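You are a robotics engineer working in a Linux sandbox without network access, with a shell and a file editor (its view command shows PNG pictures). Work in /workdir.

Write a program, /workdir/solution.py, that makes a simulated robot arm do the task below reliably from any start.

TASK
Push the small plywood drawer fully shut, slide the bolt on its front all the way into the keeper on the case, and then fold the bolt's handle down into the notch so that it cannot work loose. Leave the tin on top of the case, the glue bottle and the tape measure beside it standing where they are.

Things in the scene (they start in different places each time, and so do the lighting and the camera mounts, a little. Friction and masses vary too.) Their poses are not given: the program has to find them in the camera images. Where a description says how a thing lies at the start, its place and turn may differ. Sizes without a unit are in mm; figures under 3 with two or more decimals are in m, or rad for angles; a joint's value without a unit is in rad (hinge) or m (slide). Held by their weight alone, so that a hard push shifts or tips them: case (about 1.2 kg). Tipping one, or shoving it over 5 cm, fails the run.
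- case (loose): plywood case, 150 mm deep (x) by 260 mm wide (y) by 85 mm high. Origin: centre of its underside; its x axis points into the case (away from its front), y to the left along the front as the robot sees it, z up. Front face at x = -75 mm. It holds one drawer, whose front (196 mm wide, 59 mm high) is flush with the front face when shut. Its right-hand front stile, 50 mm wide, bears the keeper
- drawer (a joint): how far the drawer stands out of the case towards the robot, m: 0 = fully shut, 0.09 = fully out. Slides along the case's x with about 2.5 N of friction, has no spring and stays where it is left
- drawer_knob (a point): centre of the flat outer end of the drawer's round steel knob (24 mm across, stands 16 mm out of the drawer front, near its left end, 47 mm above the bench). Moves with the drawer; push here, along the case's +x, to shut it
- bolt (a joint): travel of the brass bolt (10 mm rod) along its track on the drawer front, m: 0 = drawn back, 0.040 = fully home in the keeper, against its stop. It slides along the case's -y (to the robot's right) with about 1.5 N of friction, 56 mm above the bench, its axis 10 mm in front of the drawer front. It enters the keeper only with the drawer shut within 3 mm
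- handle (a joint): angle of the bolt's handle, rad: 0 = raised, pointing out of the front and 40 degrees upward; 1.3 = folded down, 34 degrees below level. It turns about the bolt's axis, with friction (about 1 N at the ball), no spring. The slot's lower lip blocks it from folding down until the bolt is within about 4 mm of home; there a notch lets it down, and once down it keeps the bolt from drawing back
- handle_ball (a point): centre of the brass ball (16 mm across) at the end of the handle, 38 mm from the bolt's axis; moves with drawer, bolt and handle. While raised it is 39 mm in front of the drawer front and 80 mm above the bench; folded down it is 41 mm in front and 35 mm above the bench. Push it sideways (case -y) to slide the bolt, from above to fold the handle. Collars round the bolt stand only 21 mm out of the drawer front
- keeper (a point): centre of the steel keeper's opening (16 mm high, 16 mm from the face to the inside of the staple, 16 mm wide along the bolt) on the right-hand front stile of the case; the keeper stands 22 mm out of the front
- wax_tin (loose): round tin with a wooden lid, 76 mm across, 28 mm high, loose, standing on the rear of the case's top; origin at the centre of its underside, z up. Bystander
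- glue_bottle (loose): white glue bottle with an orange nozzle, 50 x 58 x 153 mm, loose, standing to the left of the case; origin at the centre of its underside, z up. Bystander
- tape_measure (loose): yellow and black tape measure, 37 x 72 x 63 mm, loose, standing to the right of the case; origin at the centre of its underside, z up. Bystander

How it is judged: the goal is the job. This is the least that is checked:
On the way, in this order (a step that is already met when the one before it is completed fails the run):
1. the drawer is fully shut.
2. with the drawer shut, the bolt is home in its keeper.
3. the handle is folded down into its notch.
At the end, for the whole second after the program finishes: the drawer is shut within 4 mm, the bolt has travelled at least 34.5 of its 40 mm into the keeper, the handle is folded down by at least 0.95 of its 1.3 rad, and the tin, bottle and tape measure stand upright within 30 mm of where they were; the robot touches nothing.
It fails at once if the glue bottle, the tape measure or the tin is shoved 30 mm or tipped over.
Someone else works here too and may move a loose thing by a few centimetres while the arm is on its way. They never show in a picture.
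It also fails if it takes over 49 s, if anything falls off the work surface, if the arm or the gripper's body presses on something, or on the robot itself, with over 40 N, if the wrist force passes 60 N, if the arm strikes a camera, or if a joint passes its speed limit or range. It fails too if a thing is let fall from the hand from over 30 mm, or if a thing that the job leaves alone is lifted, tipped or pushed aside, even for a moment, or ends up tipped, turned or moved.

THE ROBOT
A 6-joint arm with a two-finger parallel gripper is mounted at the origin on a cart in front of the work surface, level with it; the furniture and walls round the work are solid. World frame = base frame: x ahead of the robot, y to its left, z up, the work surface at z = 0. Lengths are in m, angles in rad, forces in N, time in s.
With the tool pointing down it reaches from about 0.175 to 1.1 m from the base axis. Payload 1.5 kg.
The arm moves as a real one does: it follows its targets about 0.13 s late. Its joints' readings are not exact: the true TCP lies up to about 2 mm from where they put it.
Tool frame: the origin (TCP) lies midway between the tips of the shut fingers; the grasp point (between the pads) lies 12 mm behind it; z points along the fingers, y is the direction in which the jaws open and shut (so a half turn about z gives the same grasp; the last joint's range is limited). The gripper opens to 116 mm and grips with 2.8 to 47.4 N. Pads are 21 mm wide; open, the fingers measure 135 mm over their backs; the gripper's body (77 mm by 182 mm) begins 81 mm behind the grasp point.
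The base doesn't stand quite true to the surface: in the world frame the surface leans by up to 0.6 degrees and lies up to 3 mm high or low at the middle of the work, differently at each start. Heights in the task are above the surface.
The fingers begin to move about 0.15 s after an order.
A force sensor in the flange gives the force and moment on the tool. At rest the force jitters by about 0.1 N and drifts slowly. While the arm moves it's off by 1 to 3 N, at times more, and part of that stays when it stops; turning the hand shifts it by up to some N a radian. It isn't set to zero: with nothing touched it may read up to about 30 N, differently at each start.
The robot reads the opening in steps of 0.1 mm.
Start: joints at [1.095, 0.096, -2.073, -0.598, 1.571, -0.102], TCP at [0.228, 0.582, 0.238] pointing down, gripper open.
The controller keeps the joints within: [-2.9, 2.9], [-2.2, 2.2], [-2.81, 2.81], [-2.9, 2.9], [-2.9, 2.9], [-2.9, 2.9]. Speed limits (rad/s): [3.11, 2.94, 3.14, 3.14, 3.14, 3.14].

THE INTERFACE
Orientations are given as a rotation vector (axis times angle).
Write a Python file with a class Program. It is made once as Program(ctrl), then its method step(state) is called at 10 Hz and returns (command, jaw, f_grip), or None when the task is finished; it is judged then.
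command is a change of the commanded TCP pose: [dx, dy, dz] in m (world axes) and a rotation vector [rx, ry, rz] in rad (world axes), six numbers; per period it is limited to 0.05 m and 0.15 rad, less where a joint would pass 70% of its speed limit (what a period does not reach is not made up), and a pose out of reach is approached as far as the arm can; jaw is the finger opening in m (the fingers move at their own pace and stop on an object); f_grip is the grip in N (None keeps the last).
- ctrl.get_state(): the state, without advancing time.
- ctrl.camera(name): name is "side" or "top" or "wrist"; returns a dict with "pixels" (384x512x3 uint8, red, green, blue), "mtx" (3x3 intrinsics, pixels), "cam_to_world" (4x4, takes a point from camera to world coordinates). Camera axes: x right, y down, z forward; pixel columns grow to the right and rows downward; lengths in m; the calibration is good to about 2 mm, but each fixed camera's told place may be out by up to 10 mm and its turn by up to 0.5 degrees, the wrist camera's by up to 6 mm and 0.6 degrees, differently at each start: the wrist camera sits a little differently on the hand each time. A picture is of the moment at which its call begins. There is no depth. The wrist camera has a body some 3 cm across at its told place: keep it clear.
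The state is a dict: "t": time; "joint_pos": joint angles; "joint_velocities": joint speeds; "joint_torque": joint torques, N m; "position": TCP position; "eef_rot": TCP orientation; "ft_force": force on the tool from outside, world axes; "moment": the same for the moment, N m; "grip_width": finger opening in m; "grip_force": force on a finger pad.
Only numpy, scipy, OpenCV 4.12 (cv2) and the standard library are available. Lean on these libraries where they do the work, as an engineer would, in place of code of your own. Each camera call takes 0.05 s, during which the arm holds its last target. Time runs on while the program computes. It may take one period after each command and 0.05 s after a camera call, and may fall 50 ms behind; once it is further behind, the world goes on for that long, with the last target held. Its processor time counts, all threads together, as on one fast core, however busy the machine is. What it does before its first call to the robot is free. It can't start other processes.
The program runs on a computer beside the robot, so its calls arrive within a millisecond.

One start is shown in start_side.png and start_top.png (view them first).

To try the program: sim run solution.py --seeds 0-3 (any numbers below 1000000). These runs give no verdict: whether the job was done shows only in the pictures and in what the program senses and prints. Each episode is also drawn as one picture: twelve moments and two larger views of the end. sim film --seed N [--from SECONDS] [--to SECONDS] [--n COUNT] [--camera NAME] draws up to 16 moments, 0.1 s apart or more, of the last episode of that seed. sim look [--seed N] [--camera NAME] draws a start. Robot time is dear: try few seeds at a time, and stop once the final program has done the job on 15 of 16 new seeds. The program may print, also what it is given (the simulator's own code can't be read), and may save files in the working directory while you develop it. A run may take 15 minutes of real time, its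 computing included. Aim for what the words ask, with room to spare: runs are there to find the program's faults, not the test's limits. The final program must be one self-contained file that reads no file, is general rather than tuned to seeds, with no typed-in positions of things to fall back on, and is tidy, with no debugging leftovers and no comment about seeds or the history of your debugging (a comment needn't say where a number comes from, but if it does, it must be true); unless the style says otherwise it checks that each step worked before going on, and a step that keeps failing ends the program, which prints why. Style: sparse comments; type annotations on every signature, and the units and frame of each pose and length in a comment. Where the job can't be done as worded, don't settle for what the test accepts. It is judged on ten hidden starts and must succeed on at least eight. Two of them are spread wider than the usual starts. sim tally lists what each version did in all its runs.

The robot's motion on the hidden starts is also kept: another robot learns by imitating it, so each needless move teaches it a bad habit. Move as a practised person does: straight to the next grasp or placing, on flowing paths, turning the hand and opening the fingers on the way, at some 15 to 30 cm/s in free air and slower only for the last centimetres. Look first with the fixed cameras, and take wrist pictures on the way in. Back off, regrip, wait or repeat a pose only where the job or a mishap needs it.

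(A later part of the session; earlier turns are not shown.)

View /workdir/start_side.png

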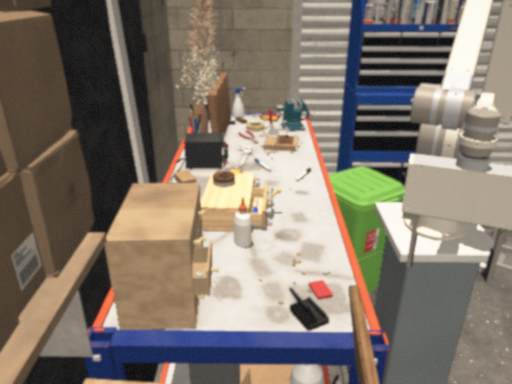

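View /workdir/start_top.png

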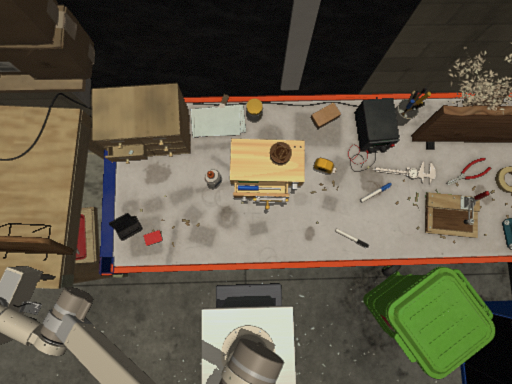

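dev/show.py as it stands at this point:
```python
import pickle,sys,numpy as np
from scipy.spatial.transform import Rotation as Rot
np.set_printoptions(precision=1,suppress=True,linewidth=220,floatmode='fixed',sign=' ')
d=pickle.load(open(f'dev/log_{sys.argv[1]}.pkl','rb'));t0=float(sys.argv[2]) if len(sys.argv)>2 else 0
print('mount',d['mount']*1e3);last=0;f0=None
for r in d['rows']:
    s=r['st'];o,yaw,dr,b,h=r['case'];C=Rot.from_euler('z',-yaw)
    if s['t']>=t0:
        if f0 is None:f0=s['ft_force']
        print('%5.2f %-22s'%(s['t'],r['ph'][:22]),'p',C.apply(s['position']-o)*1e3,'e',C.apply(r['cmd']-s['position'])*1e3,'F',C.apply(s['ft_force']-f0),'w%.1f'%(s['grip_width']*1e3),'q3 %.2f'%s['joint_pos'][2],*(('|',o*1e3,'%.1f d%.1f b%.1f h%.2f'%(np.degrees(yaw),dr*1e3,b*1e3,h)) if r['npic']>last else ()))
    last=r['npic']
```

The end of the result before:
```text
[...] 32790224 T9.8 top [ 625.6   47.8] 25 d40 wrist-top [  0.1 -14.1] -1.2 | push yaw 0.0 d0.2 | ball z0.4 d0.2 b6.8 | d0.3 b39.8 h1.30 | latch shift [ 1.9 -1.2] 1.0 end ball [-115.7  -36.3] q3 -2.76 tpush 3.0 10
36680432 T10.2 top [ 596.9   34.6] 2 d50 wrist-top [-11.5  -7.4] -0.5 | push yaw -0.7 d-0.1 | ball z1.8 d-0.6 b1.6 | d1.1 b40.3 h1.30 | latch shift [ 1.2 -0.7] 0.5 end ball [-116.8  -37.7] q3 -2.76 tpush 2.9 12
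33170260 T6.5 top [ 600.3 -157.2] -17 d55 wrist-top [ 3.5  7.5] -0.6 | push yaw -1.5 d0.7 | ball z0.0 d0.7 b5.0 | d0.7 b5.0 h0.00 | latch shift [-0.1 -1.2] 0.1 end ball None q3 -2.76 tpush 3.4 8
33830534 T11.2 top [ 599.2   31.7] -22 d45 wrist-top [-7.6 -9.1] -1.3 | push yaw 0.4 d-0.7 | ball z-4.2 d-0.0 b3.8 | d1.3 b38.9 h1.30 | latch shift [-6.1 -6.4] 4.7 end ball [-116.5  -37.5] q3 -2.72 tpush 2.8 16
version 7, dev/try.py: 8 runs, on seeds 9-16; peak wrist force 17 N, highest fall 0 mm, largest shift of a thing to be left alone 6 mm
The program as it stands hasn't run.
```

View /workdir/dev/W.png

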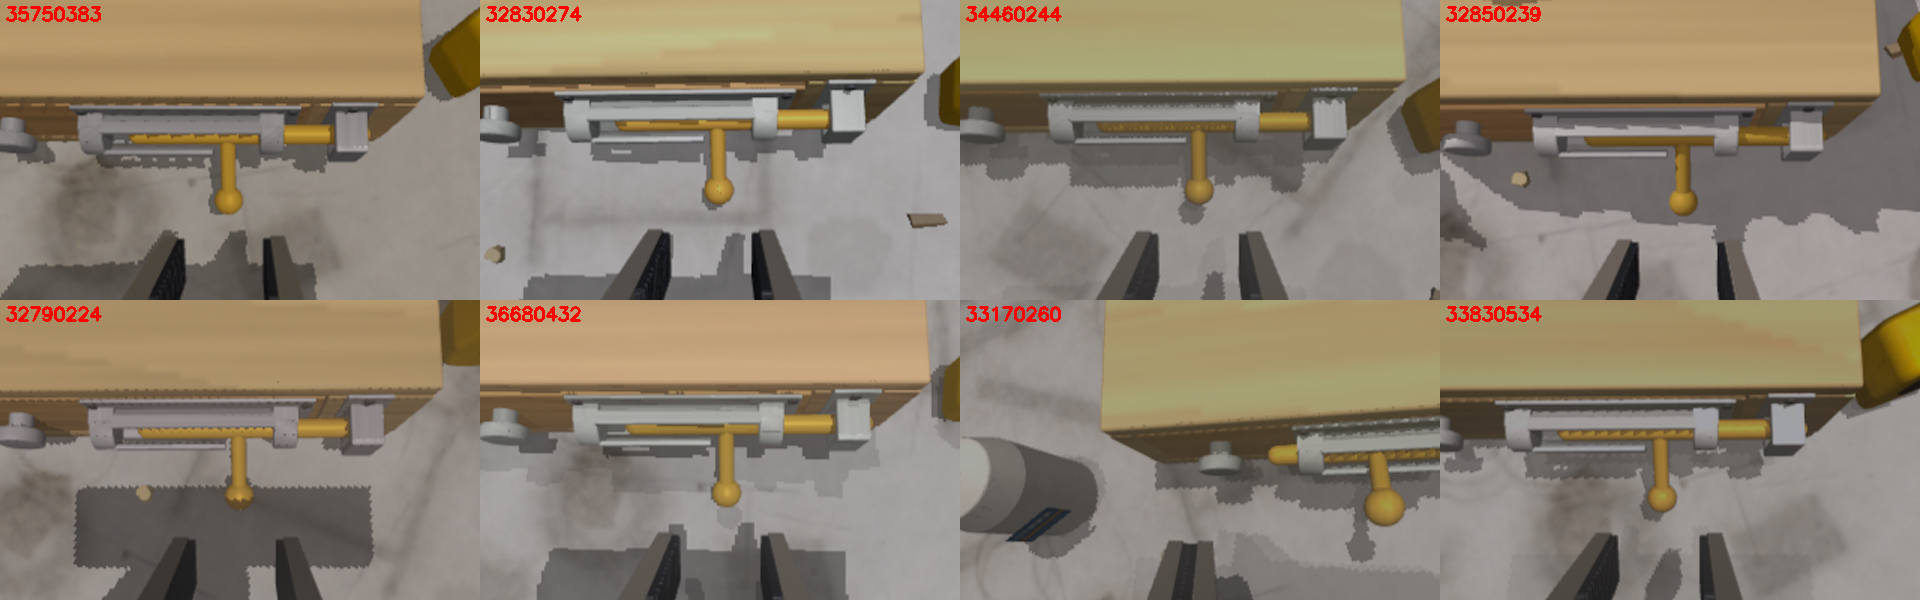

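```bash
cd /workdir; for k in "32850239 2" "33170260 2" "33830534 3.5" "36680432 3.5"; do echo $k; python3 dev/show.py $k | grep -v withdraw/gl | cut -c1-175; done
```

```text
32850239 2
mount [ 3.9 -2.9 -2.4]
 2.05 reach_knob/glide       p [-253.3  189.7  172.8] e [ 14.2 -30.5 -18.7] F [ 0.0  0.0  0.0] w0.5 q3 -2.74 | [594.5 -80.1  -0.0] -13.5 d52.7 b2.8 h0.00
 2.20 reach_knob/glide       p [-239.2  158.3  156.0] e [ 18.7 -19.4 -15.5] F [ 0.0 -0.4 -1.4] w0.5 q3 -2.76
 2.30 reach_knob/glide       p [-225.7  142.8  148.6] e [ 11.8 -23.0 -22.3] F [ 1.3 -1.3  1.8] w0.5 q3 -2.76 | [596.2 -78.5  -0.0] -13.4 d52.8 b4.0 h0.00
 2.45 reach_knob/glide       p [-214.3  118.8  128.5] e [  7.4 -12.2 -17.0] F [ 1.0 -1.0  0.8] w0.5 q3 -2.76
 2.55 reach_knob/glide       p [-207.4  109.6  119.9] e [  5.4 -14.1 -23.5] F [ 1.0 -0.5  2.0] w0.5 q3 -2.76 | [596.7 -78.7  -0.0] -13.3 d52.9 b3.4 h0.00
 2.70 reach_knob/glide       p [-201.6   94.4   99.9] e [  4.6  -7.8 -18.1] F [ 0.9 -0.6  0.4] w0.5 q3 -2.76
 2.80 reach_knob/glide       p [-195.2   88.2   92.2] e [  3.3  -6.8 -24.3] F [ 3.3 -2.0  1.3] w0.5 q3 -2.76 | [597.1 -79.0  -0.0] -13.3 d53.1 b3.2 h0.00
 2.95 reach_knob/glide       p [-192.5   80.3   70.2] e [  8.0  -1.6 -13.3] F [ 0.7 -1.2  0.0] w0.5 q3 -2.76
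 3.05 shut_drawer/glide      p [-191.7   78.1   60.1] e [15.8 -0.1 -9.7] F [-0.0 -0.9  0.6] w0.5 q3 -2.76
 3.15 shut_drawer/glide      p [-184.8   76.9   51.5] e [17.5  1.1 -1.7] F [-0.3 -0.5 -0.4] w0.5 q3 -2.74 | [596.7 -78.7  -0.0] -13.2 d52.6 b2.3 h0.00
 3.30 shut_drawer/glide      p [-168.8   77.5   52.6] e [ 9.4  0.5 -3.6] F [ 0.2 -1.0 -0.9] w0.5 q3 -2.71
 3.40 shut_drawer/glide      p [-161.6   77.3   53.1] e [ 9.5 -0.1 -4.8] F [-0.0 -0.6 -0.6] w0.5 q3 -2.70 | [597.4 -78.2  -0.0] -13.3 d52.7 b2.7 h0.00
 3.55 shut_drawer/glide      p [-150.9   78.0   51.8] e [ 7.0 -0.5 -4.4] F [-2.9 -1.6  2.8] w0.5 q3 -2.67
 3.65 shut_drawer/glide      p [-145.3   78.0   50.7] e [ 9.1 -0.7 -4.2] F [-4.0 -1.5  9.7] w0.5 q3 -2.66 | [597.5 -78.1  -0.0] -13.4 d48.4 b2.9 h0.00
 3.80 shut_drawer/glide      p [-134.0   78.1   50.5] e [ 5.9 -0.6 -5.1] F [-2.9 -2.0 10.1] w0.5 q3 -2.64
 3.90 shut_drawer/glide      p [-127.9   78.0   50.0] e [ 7.4 -0.6 -6.0] F [-3.3 -2.5 13.4] w0.5 q3 -2.63 | [597.8 -77.9  -0.0] -13.4 d31.1 b3.0 h0.00
 4.05 shut_drawer/glide      p [-117.0   78.1   49.5] e [ 4.6 -0.4 -7.0] F [-0.6  0.1  9.2] w0.5 q3 -2.60
 4.15 shut_drawer/glide      p [-114.2   78.2   44.7] e [ 8.2 -0.4 -3.9] F [-4.0 -1.7  2.7] w0.5 q3 -2.59
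 4.25 shut_drawer/glide      p [-107.9   78.5   42.8] e [ 6.2 -0.6 -3.4] F [-3.2 -0.4  2.3] w0.5 q3 -2.58
 4.35 shut_drawer/hold       p [-102.5   78.7   41.1] e [ 2.9 -0.8 -2.5] F [-1.5 -1.2  2.3] w0.5 q3 -2.57
 4.45 shut_drawer/hold       p [-99.9  78.8  39.9] e [ 0.2 -0.9 -1.3] F [-2.1 -0.6  2.4] w0.5 q3 -2.56
 4.55 reach_ball/glide       p [-100.0   78.5   39.4] e [-0.1 -0.9 -0.8] F [-1.5 -0.5  2.1] w0.5 q3 -2.56 | [598.1 -77.8  -0.0] -13.5 d0.3 b3.1 h0.00
 4.70 reach_ball/glide       p [-100.0   78.2   39.2] e [-5.5 -1.0  1.9] F [-1.5  0.6  0.9] w0.5 q3 -2.56
 4.80 reach_ball/glide       p [-101.3   77.5   40.3] e [-13.4  -3.3   8.0] F [ 1.2 -0.2 -0.4] w0.5 q3 -2.56
 4.90 reach_ball/glide       p [-109.8   74.3   45.5] e [-14.7  -8.0  15.5] F [-0.0 -0.2 -1.2] w0.5 q3 -2.58
 5.00 reach_ball/glide       p [-120.8   66.9   55.8] e [-10.8 -12.3  20.1] F [ 1.0 -2.6 -0.8] w3.3 q3 -2.61
 5.10 reach_ball/glide       p [-127.9   55.7   70.3] e [ -7.3 -13.9  19.4] F [-1.2 -0.5  0.5] w14.7 q3 -2.64 | [597.7 -78.4   0.0] -13.4 d0.6 b3.9 h0.00
 5.25 reach_ball/glide       p [-131.6   39.6   91.7] e [ -4.8 -13.1   8.4] F [ 0.6 -0.4  0.8] w31.7 q3 -2.66
 5.35 reach_ball/glide       p [-134.2   29.7   99.4] e [ -0.6 -17.4   5.7] F [ 0.2  1.4  0.1] w33.7 q3 -2.67 | [598.5 -78.6  -0.7] -13.3 d0.6 b3.9 h0.00
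 5.50 reach_ball/glide       p [-132.4   14.0  106.9] e [  4.1 -11.7  -7.8] F [ 0.9  0.9  1.4] w34.0 q3 -2.67
 5.60 reach_ball/glide       p [-133.3    4.8  102.7] e [  9.5  -6.9 -10.5] F [-0.6 -0.4  0.4] w34.0 q3 -2.67 | [599.3 -78.2  -2.7] -13.5 d0.7 b4.5 h0.00
 5.75 reach_ball/glide       p [-127.8   -1.9   90.3] e [ 8.4 -0.6 -7.8] F [ 0.1 -0.9  0.3] w34.0 q3 -2.65
 5.85 reach_ball/glide       p [-123.3   -2.5   83.8] e [ 6.5  0.0 -7.1] F [ 0.7 -0.8  0.7] w34.0 q3 -2.64
 5.95 reach_ball/glide       p [-120.6   -2.5   76.4] e [ 5.4  0.3 -3.6] F [ 0.9  0.0 -0.3] w34.0 q3 -2.63
 6.05 latch/slide_bolt/glide p [-117.9   -2.6   72.4] e [ 3.4  0.5 -1.4] F [ 0.4 -0.1 -0.1] w34.0 q3 -2.63
 6.15 latch/slide_bolt/glide p [-115.8   -2.6   71.1] e [ 1.6 -3.1 -0.0] F [ 0.4  0.6  0.6] w34.0 q3 -2.62
 6.25 latch/slide_bolt/glide p [-114.8   -4.6   71.3] e [ 1.1 -6.0 -0.3] F [ 0.5  0.1 -0.1] w31.2 q3 -2.62
 6.35 latch/slide_bolt/glide p [-114.2   -9.2   71.0] e [ 0.9 -7.2 -0.5] F [-1.8  1.6  0.2] w22.0 q3 -2.62 | [599.6 -77.6  -2.1] -13.5 d0.7 b4.5 h0.00
 6.50 latch/slide_bolt/glide p [-113.3  -15.9   71.0] e [ 0.8 -5.1 -0.2] F [-2.2  2.3  0.3] w20.1 q3 -2.62
 6.60 latch/slide_bolt/glide p [-113.0  -19.7   71.1] e [ 1.1 -6.3 -0.1] F [-1.9  2.8  0.7] w20.1 q3 -2.62 | [599.8 -77.5  -2.3] -13.5 d0.7 b4.5 h0.00
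 6.75 latch/slide_bolt/glide p [-112.4  -25.7   71.2] e [ 1.5 -5.2 -0.2] F [-1.8  2.6  1.3] w20.0 q3 -2.62
 6.85 latch/slide_bolt/glide p [-111.8  -29.4   71.3] e [ 1.9 -6.0 -0.3] F [-1.8  2.8  0.1] w20.0 q3 -2.62
 6.95 latch/slide_bolt/hold  p [-110.1  -33.9   71.9] e [ 0.9 -4.1 -0.9] F [-1.0  2.1 -0.2] w20.0 q3 -2.62
 7.05 latch/slide_bolt/hold  p [-108.8  -37.1   72.3] e [-0.4 -0.9 -1.3] F [-1.9  2.4  0.9] w17.2 q3 -2.62
 7.15 latch/fold_handle/glid p [-109.1  -37.5   72.2] e [-0.7 -0.2 -1.2] F [-1.4  3.1  2.3] w15.5 q3 -2.62 | [600.2 -77.4  -2.3] -13.3 d0.9 b39.7 h0.00
 7.30 latch/fold_handle/glid p [-109.2  -37.5   72.1] e [-1.4 -0.4 -2.1] F [-2.0  2.3  3.1] w15.5 q3 -2.62
 7.40 latch/fold_handle/glid p [-109.2  -37.4   72.1] e [-3.0 -0.5 -4.2] F [-2.2  1.5  3.0] w15.5 q3 -2.62
 7.50 latch/fold_handle/glid p [-108.9  -37.5   71.6] e [-5.3 -0.6 -7.2] F [-2.3  2.2  3.8] w15.5 q3 -2.62
 7.60 latch/fold_handle/glid p [-109.1  -37.7   69.3] e [-6.8 -0.3 -8.5] F [-3.3  1.9  4.5] w15.5 q3 -2.62
 7.70 latch/fold_handle/glid p [-112.0  -37.7   64.2] e [-5.2 -0.1 -7.2] F [ 1.5  1.9  1.7] w15.5 q3 -2.62
 7.80 latch/fold_handle/glid p [-114.5  -37.7   59.5] e [-3.6 -0.2 -6.4] F [ 3.2  1.0  1.1] w15.5 q3 -2.62
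 7.90 latch/fold_handle/glid p [-116.3  -37.7   55.1] e [-2.3 -0.2 -6.0] F [ 2.3 -0.1  1.0] w15.5 q3 -2.62
 8.00 latch/fold_handle/glid p [-117.6  -37.7   50.9] e [-1.0 -0.3 -5.8] F [ 2.7  0.2  2.1] w15.5 q3 -2.62
 8.10 latch/fold_handle/glid p [-119.1  -37.6   46.4] e [ 0.8 -0.3 -5.3] F [ 3.3 -0.6  1.8] w15.5 q3 -2.62
 8.20 latch/fold_handle/glid p [-120.8  -37.5   41.7] e [ 3.4 -0.5 -4.5] F [ 3.8 -1.3  1.7] w15.5 q3 -2.62
 8.30 latch/fold_handle/glid p [-121.1  -37.5   37.5] e [ 4.8 -0.8 -4.1] F [ 2.1 -0.3  2.2] w15.5 q3 -2.62
 8.40 latch/fold_handle/glid p [-119.8  -37.5   33.3] e [ 5.1 -0.8 -3.5] F [-1.1  1.3  1.1] w15.5 q3 -2.61
 8.50 latch/fold_handle/glid p [-118.0  -37.6   29.6] e [ 5.2 -0.7 -3.3] F [-2.1  2.0 -0.0] w15.5 q3 -2.61
 8.60 latch/fold_handle/hold p [-115.3  -37.9   26.5] e [ 4.0 -0.4 -2.3] F [-2.4  0.9 -0.1] w15.5 q3 -2.60
 8.70 withdraw/hold          p [-112.9  -37.6   24.5] e [ 1.5 -0.2 -0.3] F [-2.0  1.4 -0.0] w15.5 q3 -2.59 | [600.1 -77.5  -2.3] -13.0 d1.1 b39.9 h1.30
 8.90 withdraw/hold          p [-111.9  -37.7   24.2] e [ 0.5 -0.1 -0.0] F [-2.1  0.9 -2.1] w15.5 q3 -2.59
 9.90                        p [-148.0  -36.9   85.0] e [-3.4 -0.9 -0.9] F [-0.0 -0.5  0.1] w34.0 q3 -2.71
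33170260 2
mount [ 2.6  0.2  2.8]
 2.05 reach_knob/glide       p [-285.9  244.4  194.2] e [ 18.4 -31.3 -16.2] F [ 0.0  0.0  0.0] w0.5 q3 -2.69
 2.15 reach_knob/glide       p [-270.8  220.5  184.7] e [ 17.9 -31.3 -17.1] F [-0.5  0.1 -2.0] w0.5 q3 -2.72
 2.25 reach_knob/glide       p [-258.3  187.9  174.2] e [ 16.8 -30.0 -18.4] F [ 0.1  0.6  0.0] w0.5 q3 -2.74 | [ 601.6 -152.1   -0.0] -18.2 d54.5 b4.1 h0.00
 2.40 reach_knob/glide       p [-241.9  157.4  158.2] e [ 13.3 -13.1 -15.3] F [-1.6 -1.0 -1.9] w0.5 q3 -2.76
 2.50 reach_knob/glide       p [-231.2  145.8  150.6] e [ 11.6 -20.7 -21.5] F [-1.0 -0.2  0.3] w0.5 q3 -2.76 | [ 602.3 -151.0   -0.0] -18.1 d54.8 b4.6 h0.00
 2.65 reach_knob/glide       p [-220.0  124.4  131.7] e [  8.0 -13.7 -17.1] F [-1.3 -0.8 -1.4] w0.5 q3 -2.76
 2.75 reach_knob/glide       p [-212.3  113.5  123.7] e [  6.3 -15.5 -24.0] F [-1.5 -0.4 -0.5] w0.5 q3 -2.76 | [ 602.7 -150.6    0.0] -18.0 d55.1 b4.2 h0.00
 2.90 reach_knob/glide       p [-205.8   97.1  103.0] e [  5.2  -8.1 -18.1] F [ 0.2  0.5 -1.9] w0.5 q3 -2.76
 3.00 reach_knob/glide       p [-203.1   89.8   92.6] e [  7.5  -7.6 -21.3] F [-1.2 -0.8 -0.8] w0.5 q3 -2.76 | [ 603.3 -150.2    0.0] -18.0 d55.3 b4.1 h0.00
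 3.15 reach_knob/glide       p [-202.1   81.1   71.0] e [ 13.1  -1.9 -11.3] F [-0.8 -0.9 -1.0] w0.5 q3 -2.75
 3.25 reach_knob/glide       p [-196.2   78.3   64.0] e [ 15.1  -0.8 -12.2] F [-2.0 -1.1 -0.6] w0.5 q3 -2.74 | [ 603.8 -149.7    0.0] -18.0 d55.6 b4.3 h0.00
 3.40 shut_drawer/glide      p [-185.9   76.6   53.2] e [13.7  1.3 -4.6] F [-1.3 -1.3 -1.0] w0.5 q3 -2.71
 3.50 shut_drawer/glide      p [-177.1   76.5   51.4] e [12.9  1.0 -3.3] F [-1.4 -1.9 -1.1] w0.5 q3 -2.69 | [ 603.9 -149.2    0.0] -18.0 d56.0 b4.5 h0.00
 3.65 shut_drawer/glide      p [-163.0   76.7   51.6] e [ 6.7  0.9 -4.2] F [-0.8 -1.3 -1.3] w0.5 q3 -2.66
 3.75 shut_drawer/glide      p [-157.0   76.5   50.1] e [ 9.0  0.9 -3.4] F [-0.7 -0.4 -1.0] w0.5 q3 -2.65 | [ 603.7 -149.0    0.0] -18.0 d56.4 b4.5 h0.00
 3.90 shut_drawer/glide      p [-147.3   76.7   48.7] e [ 7.2  0.8 -2.8] F [-3.5 -0.6  1.9] w0.5 q3 -2.63
 4.00 shut_drawer/glide      p [-142.0   76.2   47.3] e [ 9.5  0.9 -2.2] F [-4.5 -2.1  1.6] w0.5 q3 -2.62 | [ 603.7 -148.9    0.0] -18.2 d43.3 b4.6 h0.00
 4.15 shut_drawer/glide      p [-131.7   77.1   46.3] e [ 7.3  0.4 -2.3] F [-3.4 -1.8  1.3] w0.5 q3 -2.60
 4.25 shut_drawer/glide      p [-127.1   76.6   45.1] e [ 9.5 -0.0 -2.3] F [-5.0 -1.0  2.3] w0.5 q3 -2.58 | [ 604.4 -148.9    0.0] -18.6 d28.3 b4.7 h0.00
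 4.40 shut_drawer/glide      p [-116.9   77.2   43.8] e [ 7.8  0.4 -2.5] F [-4.3 -1.7  1.6] w0.5 q3 -2.56
 4.50 shut_drawer/glide      p [-111.1   77.7   42.4] e [ 7.4  0.0 -2.4] F [-3.9 -2.3  1.8] w0.5 q3 -2.55
 4.60 shut_drawer/glide      p [-104.9   78.3   41.0] e [ 4.4 -0.4 -2.2] F [-2.7 -2.5  1.2] w0.5 q3 -2.53
 4.70 shut_drawer/hold       p [-100.8   78.5   40.0] e [ 1.2 -0.6 -1.5] F [-3.0 -1.3  1.6] w0.5 q3 -2.53
 4.80 shut_drawer/hold       p [-99.6  78.6  39.5] e [-0.1 -0.7 -0.9] F [-4.0 -0.9  3.0] w0.5 q3 -2.52
 4.90 shut_drawer/glide      p [-99.7  77.9  39.4] e [-0.1 -0.7 -0.8] F [-3.7 -0.6  1.9] w0.5 q3 -2.52 | [ 604.2 -148.5    0.0] -18.9 d0.7 b5.0 h0.00
 5.05 shut_drawer/hold       p [-99.7  77.8  39.3] e [ 1.8 -0.6 -1.8] F [-3.5 -0.3  1.9] w0.5 q3 -2.52
 5.15 shut_drawer/hold       p [-99.1  77.8  38.6] e [ 1.2 -0.5 -1.0] F [-4.4  0.1  2.8] w0.5 q3 -2.52
 5.25 shut_drawer/glide      p [-99.6  77.5  38.0] e [ 0.4 -0.7 -0.5] F [-4.8  0.3  3.0] w0.5 q3 -2.52 | [ 605.1 -148.9    0.0] -19.1 d0.7 b5.0 h0.00
 5.40 shut_drawer/hold       p [-99.4  77.4  37.9] e [ 2.0 -0.6 -1.4] F [-4.9  0.8  2.8] w0.5 q3 -2.52
 5.50 shut_drawer/hold       p [-98.5  77.3  37.1] e [ 1.1 -0.5 -0.6] F [-4.7  0.2  2.4] w0.5 q3 -2.52
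 6.55                        p [-136.9   76.6   96.2] e [-2.4 -0.3  0.4] F [-0.3 -0.6 -1.4] w0.5 q3 -2.62
33830534 3.5
mount [-1.3  4.8  3.7]
 3.55 shut_drawer/glide      p [-127.5   78.1   47.3] e [ 7.6 -0.7 -2.8] F [ 0.0  0.0  0.0] w0.5 q3 -2.55
 3.65 shut_drawer/glide      p [-122.0   78.0   45.8] e [ 9.6 -0.5 -3.0] F [-1.5  0.7  0.5] w0.5 q3 -2.53 | [ 595.2   23.8    0.0] -23.1 d21.8 b2.3 h0.00
 3.80 shut_drawer/glide      p [-112.0   78.1   43.7] e [ 6.2 -0.4 -2.7] F [ 0.3 -0.2 -0.4] w0.5 q3 -2.52
 3.90 shut_drawer/glide      p [-107.2   78.2   42.2] e [ 5.5 -0.3 -2.8] F [ 0.2  0.6 -0.2] w0.5 q3 -2.51
 4.00 shut_drawer/hold       p [-102.6   78.3   40.7] e [ 2.9 -0.3 -2.2] F [ 0.9 -0.3 -0.5] w0.5 q3 -2.50
 4.10 shut_drawer/hold       p [-99.9  78.3  39.5] e [ 0.3 -0.4 -1.0] F [ 0.9  0.3 -0.9] w0.5 q3 -2.49
 4.20 reach_ball/glide       p [-99.4  78.2  39.2] e [-0.2 -0.4 -0.7] F [ 1.1 -0.1 -1.1] w0.5 q3 -2.49 | [ 595.5   24.1    0.0] -22.9 d-0.7 b2.1 h0.00
 4.35 reach_ball/glide       p [-99.4  78.2  39.2] e [-5.6 -0.8  1.9] F [ 1.1  0.1 -0.8] w0.5 q3 -2.49
 4.45 reach_ball/glide       p [-100.3   77.6   40.0] e [-13.8  -3.0   8.2] F [ 4.7  0.4 -3.8] w0.5 q3 -2.50
 4.55 reach_ball/glide       p [-108.0   73.6   45.1] e [-16.0  -6.9  16.1] F [ 4.7  0.6 -4.1] w0.5 q3 -2.52
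 4.65 reach_ball/glide       p [-118.7   66.0   55.0] e [-12.2 -11.0  21.0] F [ 4.1  0.6 -4.3] w3.3 q3 -2.54
 4.75 reach_ball/glide       p [-126.2   55.6   69.5] e [ -8.0 -14.2  20.4] F [ 4.6  1.8 -4.1] w14.7 q3 -2.57 | [ 595.1   24.3    0.0] -22.9 d-0.2 b3.4 h0.00
 4.90 reach_ball/glide       p [-130.6   42.1   92.0] e [ -5.1 -15.7   8.3] F [ 4.6  0.4 -2.0] w31.7 q3 -2.59
 5.00 reach_ball/glide       p [-134.0   29.8  102.4] e [ -0.3 -19.2   5.6] F [ 3.8  1.4 -2.8] w33.7 q3 -2.60 | [596.8  25.2  -3.6] -22.9 d0.5 b4.8 h0.00
 5.15 reach_ball/glide       p [-132.4   15.1  110.3] e [  4.5 -13.9 -11.4] F [ 2.9  0.7 -1.1] w34.0 q3 -2.61
 5.25 reach_ball/glide       p [-129.3    7.0  105.1] e [  5.8  -8.5 -14.4] F [ 4.4  0.1 -2.6] w34.0 q3 -2.61 | [597.2  24.3  -4.2] -23.0 d-0.0 b3.8 h0.00
 5.40 reach_ball/glide       p [-127.1   -2.9   88.5] e [ 8.4  1.1 -6.2] F [ 4.0  0.1 -2.7] w34.0 q3 -2.61
 5.50 reach_ball/glide       p [-123.8   -4.1   82.0] e [ 7.8  2.3 -5.4] F [ 3.4  0.4 -2.9] w34.0 q3 -2.61
 5.60 reach_ball/glide       p [-119.5   -3.1   76.4] e [ 5.1  1.6 -3.7] F [ 4.1 -0.1 -4.6] w34.0 q3 -2.60
 5.70 latch/slide_bolt/glide p [-116.3   -2.0   72.8] e [ 2.6  0.7 -1.7] F [ 3.6  0.3 -3.1] w34.0 q3 -2.59
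 5.80 latch/slide_bolt/glide p [-114.7   -1.6   71.3] e [ 1.2 -3.3 -0.2] F [ 3.5  0.6 -3.3] w34.0 q3 -2.59
 5.90 latch/slide_bolt/glide p [-112.8   -3.1   72.0] e [-0.3 -6.8 -1.0] F [ 3.7  0.8 -3.6] w31.2 q3 -2.59
 6.00 latch/slide_bolt/glide p [-110.0   -7.0   70.9] e [-2.5 -8.9 -2.0] F [ 0.4  3.5 -3.1] w22.0 q3 -2.59 | [597.4  25.3  -2.0] -23.0 d-0.0 b3.8 h0.00
 6.15 latch/slide_bolt/glide p [-110.1  -14.3   70.2] e [-1.8 -6.2 -0.2] F [ 4.1  3.4 -1.0] w20.1 q3 -2.59
 6.25 latch/slide_bolt/glide p [-110.7  -18.3   69.6] e [-0.4 -6.8  0.6] F [ 6.7  3.9 -3.3] w20.1 q3 -2.60 | [597.1  25.2  -2.0] -23.0 d-0.0 b3.8 h0.00
 6.40 latch/slide_bolt/glide p [-111.3  -25.0   69.9] e [ 0.8 -5.3  0.6] F [ 5.1  2.6 -5.4] w20.0 q3 -2.61
 6.50 latch/slide_bolt/glide p [-110.9  -28.9   70.6] e [ 1.2 -6.2  0.3] F [ 4.3  3.0 -5.7] w20.0 q3 -2.61
 6.60 latch/slide_bolt/hold  p [-110.2  -33.5   71.0] e [ 1.0 -4.5  0.0] F [ 3.1  2.6 -5.2] w20.0 q3 -2.62
 6.70 latch/slide_bolt/hold  p [-109.9  -37.1   71.2] e [ 0.7 -0.9 -0.1] F [ 3.3  2.4 -4.8] w17.2 q3 -2.62
 6.80 latch/slide_bolt/drive p [-109.4  -33.0   71.2] e [ 0.6  0.1 -0.2] F [ 2.0  2.2 -5.4] w15.5 q3 -2.62 | [595.1  23.7  -2.0] -21.4 d-0.1 b35.0 h0.00
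 6.95 latch/slide_bolt/drive p [-109.3  -32.8   71.4] e [ 0.5 -1.3 -0.4] F [ 1.2  0.5 -6.9] w15.5 q3 -2.62
 7.05 latch/slide_bolt/drive p [-109.0  -33.2   72.0] e [ 0.2 -3.6 -0.9] F [ 3.4  1.9 -9.0] w15.5 q3 -2.62
 7.15 latch/slide_bolt/drive p [-108.7  -35.7   72.2] e [-0.1 -3.2 -1.2] F [ 4.1  1.5 -9.7] w15.5 q3 -2.62
 7.25 latch/slide_bolt/drive p [-108.6  -37.9   72.2] e [-0.2 -1.0 -1.1] F [ 4.7  1.1 -9.0] w15.5 q3 -2.63
 7.35 latch/slide_bolt/drive p [-109.1  -32.9   72.1] e [-0.2 -0.3 -1.1] F [ 4.5  1.5 -9.5] w15.5 q3 -2.63 | [593.7  21.2  -2.0] -19.9 d-0.1 b35.0 h0.00
 7.50 latch/slide_bolt/drive p [-109.0  -32.8   72.3] e [-0.3 -1.7 -1.3] F [ 3.2  0.1 -9.1] w15.5 q3 -2.63
 7.60 latch/slide_bolt/drive p [-108.7  -33.2   72.9] e [-0.5 -3.9 -1.9] F [ 4.5  2.0 -9.2] w15.5 q3 -2.63
 7.70 latch/slide_bolt/drive p [-108.7  -35.8   72.9] e [-0.6 -3.3 -1.9] F [ 4.4  1.7 -9.5] w15.5 q3 -2.63
 7.80 latch/slide_bolt/drive p [-108.8  -38.1   72.8] e [-0.5 -1.1 -1.7] F [ 4.1  1.3 -8.2] w15.5 q3 -2.63
 7.90 latch/slide_bolt/drive p [-108.7  -33.0   72.8] e [-0.5 -0.4 -1.8] F [ 4.1  1.4 -8.2] w15.5 q3 -2.63 | [591.8  18.8  -2.0] -18.4 d-0.1 b35.0 h0.00
 8.05 latch/slide_bolt/drive p [-108.7  -32.9   72.7] e [-0.5 -1.8 -1.7] F [ 2.4  0.6 -6.9] w15.5 q3 -2.63
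 8.15 latch/slide_bolt/drive p [-108.7  -33.4   72.6] e [-0.5 -3.9 -1.6] F [ 2.5  2.2 -5.2] w15.5 q3 -2.64
 8.25 latch/slide_bolt/drive p [-108.7  -35.9   72.5] e [-0.6 -3.4 -1.5] F [ 2.4  2.0 -3.7] w15.5 q3 -2.64
 8.35 latch/slide_bolt/drive p [-108.7  -38.2   72.4] e [-0.6 -1.1 -1.4] F [ 1.8  2.1 -2.1] w15.5 q3 -2.64
 8.45 latch/fold_handle/glid p [-108.7  -38.8   72.3] e [-0.6 -0.4 -1.3] F [ 2.2  1.7 -1.2] w15.5 q3 -2.64 | [591.8  18.7  -2.0] -18.4 d-0.1 b40.9 h0.00
 8.60 latch/fold_handle/glid p [-108.7  -38.8   72.3] e [-1.4 -0.7 -2.3] F [ 1.9  2.0 -1.1] w15.5 q3 -2.64
 8.70 latch/fold_handle/glid p [-109.0  -38.8   71.9] e [-2.7 -0.7 -4.1] F [ 2.4  1.8 -0.7] w15.5 q3 -2.64
 8.80 latch/fold_handle/glid p [-110.6  -39.1   69.8] e [-3.2 -0.4 -5.4] F [ 3.2  3.2 -0.6] w15.5 q3 -2.64
 8.90 latch/fold_handle/glid p [-112.5  -39.5   66.4] e [-2.9  0.3 -5.6] F [ 2.7  3.8 -0.4] w15.5 q3 -2.65
 9.00 latch/fold_handle/glid p [-114.4  -40.1   62.2] e [-2.3  1.1 -5.2] F [ 3.5  3.7 -0.9] w15.5 q3 -2.65
 9.10 latch/fold_handle/glid p [-115.8  -40.1   58.3] e [-1.8  1.5 -5.2] F [ 4.3  3.1 -1.2] w15.5 q3 -2.65
 9.20 latch/fold_handle/glid p [-117.1  -39.9   54.4] e [-1.0  1.3 -5.3] F [ 6.1  0.2 -1.9] w15.5 q3 -2.65
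 9.30 latch/fold_handle/glid p [-118.7  -39.7   50.2] e [ 0.5  1.0 -5.0] F [ 6.8 -1.4 -1.8] w15.5 q3 -2.65
 9.40 latch/fold_handle/glid p [-120.2  -39.9   45.8] e [ 2.4  0.9 -4.6] F [ 6.0 -0.1 -1.5] w15.5 q3 -2.65
 9.50 latch/fold_handle/glid p [-121.0  -39.9   41.5] e [ 4.0  1.0 -4.3] F [ 5.3  1.6 -1.3] w15.5 q3 -2.65
 9.60 latch/fold_handle/glid p [-120.2  -39.7   37.3] e [ 4.3  0.8 -3.9] F [ 1.9 -1.7 -2.5] w15.5 q3 -2.64
 9.70 latch/fold_handle/glid p [-118.8  -39.1   33.5] e [ 4.6 -0.0 -3.8] F [ 1.2 -1.3 -2.9] w15.5 q3 -2.64
 9.80 latch/fold_handle/glid p [-116.8  -38.3   30.1] e [ 4.5 -1.4 -3.9] F [ 1.8 -1.4 -2.9] w15.5 q3 -2.63
 9.90 latch/fold_handle/hold p [-114.6  -37.5   27.1] e [ 3.7 -2.9 -2.9] F [ 1.5 -0.8 -3.2] w15.5 q3 -2.62
10.00 withdraw/hold          p [-113.1  -36.4   24.8] e [ 1.9 -2.9 -0.6] F [ 1.3  1.3 -3.5] w15.5 q3 -2.62 | [591.8  17.9  -2.0] -18.2 d1.3 b38.9 h1.30
10.20 withdraw/hold          p [-111.7  -37.6   24.5] e [ 0.5 -1.7 -0.3] F [ 0.8  2.4 -4.0] w15.5 q3 -2.62
11.20                        p [-147.0  -39.9   85.0] e [-4.2  0.6 -0.9] F [ 3.8  0.8 -2.6] w34.0 q3 -2.72
36680432 3.5
mount [-0.7 -4.0  2.5]
 3.60 shut_drawer/glide      p [-132.9   76.5   49.2] e [ 8.1  0.7 -4.5] F [ 0.0  0.0  0.0] w0.5 q3 -2.68
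 3.70 shut_drawer/glide      p [-127.1   77.0   47.2] e [10.2  0.1 -3.9] F [-1.7 -0.4 -0.8] w0.5 q3 -2.67 | [ 585.6   28.3    0.0] 0.6 d27.7 b3.2 h0.00
 3.85 shut_drawer/glide      p [-116.9   77.8   45.2] e [ 7.7 -0.2 -3.6] F [-0.8  0.5 -0.4] w0.5 q3 -2.64
 3.95 shut_drawer/glide      p [-111.6   78.2   43.7] e [ 7.8 -0.4 -3.6] F [-1.3  0.4  0.9] w0.5 q3 -2.63
 4.05 shut_drawer/glide      p [-105.7   78.4   42.2] e [ 5.1 -0.5 -3.3] F [-0.3  0.3 -0.2] w0.5 q3 -2.62
 4.15 shut_drawer/hold       p [-101.6   78.4   40.9] e [ 2.0 -0.5 -2.4] F [ 0.8  1.0 -0.4] w0.5 q3 -2.61
 4.25 shut_drawer/hold       p [-100.3   78.4   40.2] e [ 0.6 -0.5 -1.6] F [ 0.5  1.5  0.2] w0.5 q3 -2.60
 4.35 shut_drawer/glide      p [-100.1   78.1   40.0] e [ 0.6 -0.5 -1.5] F [ 1.3  0.9 -0.5] w0.5 q3 -2.60 | [ 585.3   28.6    0.0] 0.6 d0.5 b3.1 h0.00
 4.50 shut_drawer/hold       p [-100.1   78.1   39.9] e [ 2.3 -0.5 -2.4] F [ 1.3  0.8 -0.4] w0.5 q3 -2.60
 4.60 shut_drawer/hold       p [-99.4  78.1  39.4] e [ 1.6 -0.4 -1.9] F [-1.4  1.2  1.5] w0.5 q3 -2.60
 4.70 reach_ball/glide       p [-99.4  77.9  38.9] e [ 1.2 -0.5 -1.4] F [-2.8  1.8  2.7] w0.5 q3 -2.60 | [ 585.6   28.6    0.0] 0.5 d-0.1 b3.2 h0.00
 4.85 reach_ball/glide       p [-99.3  77.9  38.8] e [-4.3 -0.8  1.2] F [-2.2  2.0  2.7] w0.5 q3 -2.60
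 4.95 reach_ball/glide       p [-100.2   77.6   39.8] e [-12.6  -3.4   7.4] F [ 3.7  0.5 -3.2] w0.5 q3 -2.60
 5.05 reach_ball/glide       p [-108.4   76.4   45.1] e [-14.4 -10.0  14.9] F [ 3.4  0.5 -3.1] w0.5 q3 -2.62
 5.15 reach_ball/glide       p [-119.5   70.0   55.5] e [-10.6 -15.2  19.4] F [ 4.6  1.5 -2.7] w3.3 q3 -2.65
 5.25 reach_ball/glide       p [-128.0   59.3   70.1] e [ -7.0 -17.5  18.7] F [ 2.4  2.9 -3.5] w14.7 q3 -2.68 | [ 586.3   28.1    0.0] 0.5 d-0.3 b3.0 h0.00
 5.40 reach_ball/glide       p [-131.9   43.1   91.5] e [ -3.7 -15.6   8.0] F [ 2.3  1.0 -2.7] w31.7 q3 -2.70
 5.50 reach_ball/glide       p [-133.2   34.3   97.0] e [ -0.0 -20.0   5.5] F [ 2.3  3.0 -2.5] w33.7 q3 -2.70 | [ 586.4   27.0    1.8] 0.5 d-0.9 b1.8 h0.00
 5.65 reach_ball/glide       p [-131.7   18.6  104.8] e [  4.9 -14.2  -5.7] F [ 2.3  2.8 -3.0] w34.0 q3 -2.70
 5.75 reach_ball/glide       p [-132.2    9.9  100.4] e [ 10.1  -8.9 -10.2] F [ 2.6  1.4 -4.6] w34.0 q3 -2.70 | [ 586.9   27.0    1.8] 0.5 d-0.6 b1.6 h0.00
 5.90 reach_ball/glide       p [-126.0    2.4   89.7] e [ 7.8 -2.0 -7.1] F [ 2.0  2.2 -2.4] w34.0 q3 -2.68
 6.00 reach_ball/glide       p [-122.0    1.2   83.9] e [ 6.5 -0.8 -7.3] F [ 3.3  2.5 -2.4] w34.0 q3 -2.68
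 6.10 reach_ball/glide       p [-119.2    0.9   77.5] e [ 5.3 -0.2 -4.7] F [ 3.2  2.5 -3.0] w34.0 q3 -2.67
 6.20 latch/slide_bolt/glide p [-116.8    0.7   73.4] e [ 3.6  0.2 -2.3] F [ 3.0  2.7 -2.8] w34.0 q3 -2.66
 6.30 latch/slide_bolt/glide p [-115.1    0.5   71.7] e [ 2.2 -3.3 -0.7] F [ 3.1  2.7 -3.2] w34.0 q3 -2.66
 6.40 latch/slide_bolt/glide p [-114.3   -1.5   71.9] e [ 1.7 -6.3 -0.8] F [ 3.6  2.5 -2.4] w31.2 q3 -2.66
 6.50 latch/slide_bolt/glide p [-114.0   -5.3   72.0] e [ 1.7 -7.4 -0.9] F [ 2.0  4.7 -3.6] w22.0 q3 -2.66
 6.60 latch/slide_bolt/glide p [-113.7  -10.7   72.0] e [ 1.9 -7.0 -0.9] F [ 0.7  4.4 -3.4] w20.3 q3 -2.66
 6.70 latch/slide_bolt/glide p [-113.4  -16.3   72.3] e [ 2.1 -6.7 -1.0] F [ 0.6  4.3 -3.8] w20.1 q3 -2.66 | [ 586.9   27.3    1.6] 0.5 d-0.6 b1.6 h0.00
 6.85 latch/slide_bolt/glide p [-111.9  -22.9   73.0] e [ 1.2 -4.9 -1.9] F [ 0.9  3.9 -3.8] w20.0 q3 -2.65
 6.95 latch/slide_bolt/glide p [-111.2  -26.5   73.5] e [ 1.0 -6.2 -2.3] F [ 0.3  4.9 -3.5] w20.0 q3 -2.65 | [ 587.1   27.3    1.4] 0.5 d-0.6 b1.6 h0.00
 7.10 latch/slide_bolt/glide p [-110.2  -32.5   73.3] e [ 0.8 -4.0 -2.3] F [ 1.5  3.9 -3.4] w20.0 q3 -2.65
 7.20 latch/slide_bolt/hold  p [-109.7  -35.4   73.3] e [ 0.5 -2.6 -2.3] F [ 1.3  3.8 -2.4] w20.0 q3 -2.65
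 7.30 latch/slide_bolt/hold  p [-109.4  -37.4   73.3] e [ 0.2 -0.6 -2.2] F [ 1.5  4.4 -2.2] w17.2 q3 -2.65
 7.40 latch/fold_handle/glid p [-109.7  -37.8   73.2] e [ 0.2 -0.1 -2.2] F [ 1.1  4.0 -1.5] w15.5 q3 -2.65 | [ 587.3   27.4    1.4] 0.6 d-0.5 b40.2 h0.00
 7.55 latch/fold_handle/glid p [-109.6  -37.8   73.2] e [-0.6 -0.3 -3.2] F [ 1.3  3.0 -1.2] w15.5 q3 -2.65
 7.65 latch/fold_handle/glid p [-110.0  -37.7   72.5] e [-1.9 -0.4 -4.6] F [-0.4  2.5  1.8] w15.5 q3 -2.65
 7.75 latch/fold_handle/glid p [-110.0  -37.9   71.0] e [-3.9 -0.3 -6.6] F [-0.7  3.5  2.0] w15.5 q3 -2.65
 7.85 latch/fold_handle/glid p [-110.2  -38.2   68.6] e [-5.4  0.1 -7.8] F [-0.8  4.1  1.3] w15.5 q3 -2.65
 7.95 latch/fold_handle/glid p [-112.7  -38.1   64.2] e [-4.2  0.3 -7.2] F [ 4.4  2.6 -2.2] w15.5 q3 -2.65
 8.05 latch/fold_handle/glid p [-114.9  -38.0   60.0] e [-2.8  0.1 -6.9] F [ 5.4  1.0 -2.0] w15.5 q3 -2.65
 8.15 latch/fold_handle/glid p [-116.6  -38.0   55.8] e [-1.6 -0.0 -6.7] F [ 5.7  1.4 -1.9] w15.5 q3 -2.66
 8.25 latch/fold_handle/glid p [-117.9  -38.0   51.7] e [-0.4 -0.1 -6.6] F [ 5.4  0.6 -2.5] w15.5 q3 -2.66
 8.35 latch/fold_handle/glid p [-119.3  -37.8   47.3] e [ 1.3 -0.3 -6.1] F [ 5.3  0.8 -2.1] w15.5 q3 -2.66
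 8.45 latch/fold_handle/glid p [-120.9  -37.5   42.6] e [ 3.8 -0.9 -5.4] F [ 6.2  1.0 -1.1] w15.5 q3 -2.66
 8.55 latch/fold_handle/glid p [-121.7  -37.2   38.1] e [ 5.8 -1.4 -4.7] F [ 5.3  2.0 -1.6] w15.5 q3 -2.65
 8.65 latch/fold_handle/glid p [-120.6  -37.3   33.9] e [ 6.2 -1.6 -4.2] F [ 1.8  3.3 -1.8] w15.5 q3 -2.65
 8.75 latch/fold_handle/glid p [-118.7  -37.7   30.2] e [ 6.2 -1.2 -3.9] F [-0.1  2.9 -2.1] w15.5 q3 -2.64
 8.85 latch/fold_handle/hold p [-115.7  -38.3   27.3] e [ 4.8 -0.3 -3.1] F [ 0.4  3.3 -3.0] w15.5 q3 -2.63
 8.95 withdraw/hold          p [-113.8  -37.8   25.3] e [ 2.3  0.2 -1.1] F [-0.2  3.4 -3.8] w15.5 q3 -2.63 | [ 587.5   27.0    1.4] 1.0 d1.1 b40.3 h1.30
 9.15 withdraw/hold          p [-112.8  -38.1   25.0] e [ 1.3  0.4 -0.8] F [ 0.7  3.0 -5.0] w15.5 q3 -2.63
10.15                        p [-148.4  -36.2   86.0] e [-3.1 -1.4 -1.8] F [ 3.5  2.1 -3.4] w34.0 q3 -2.74
```

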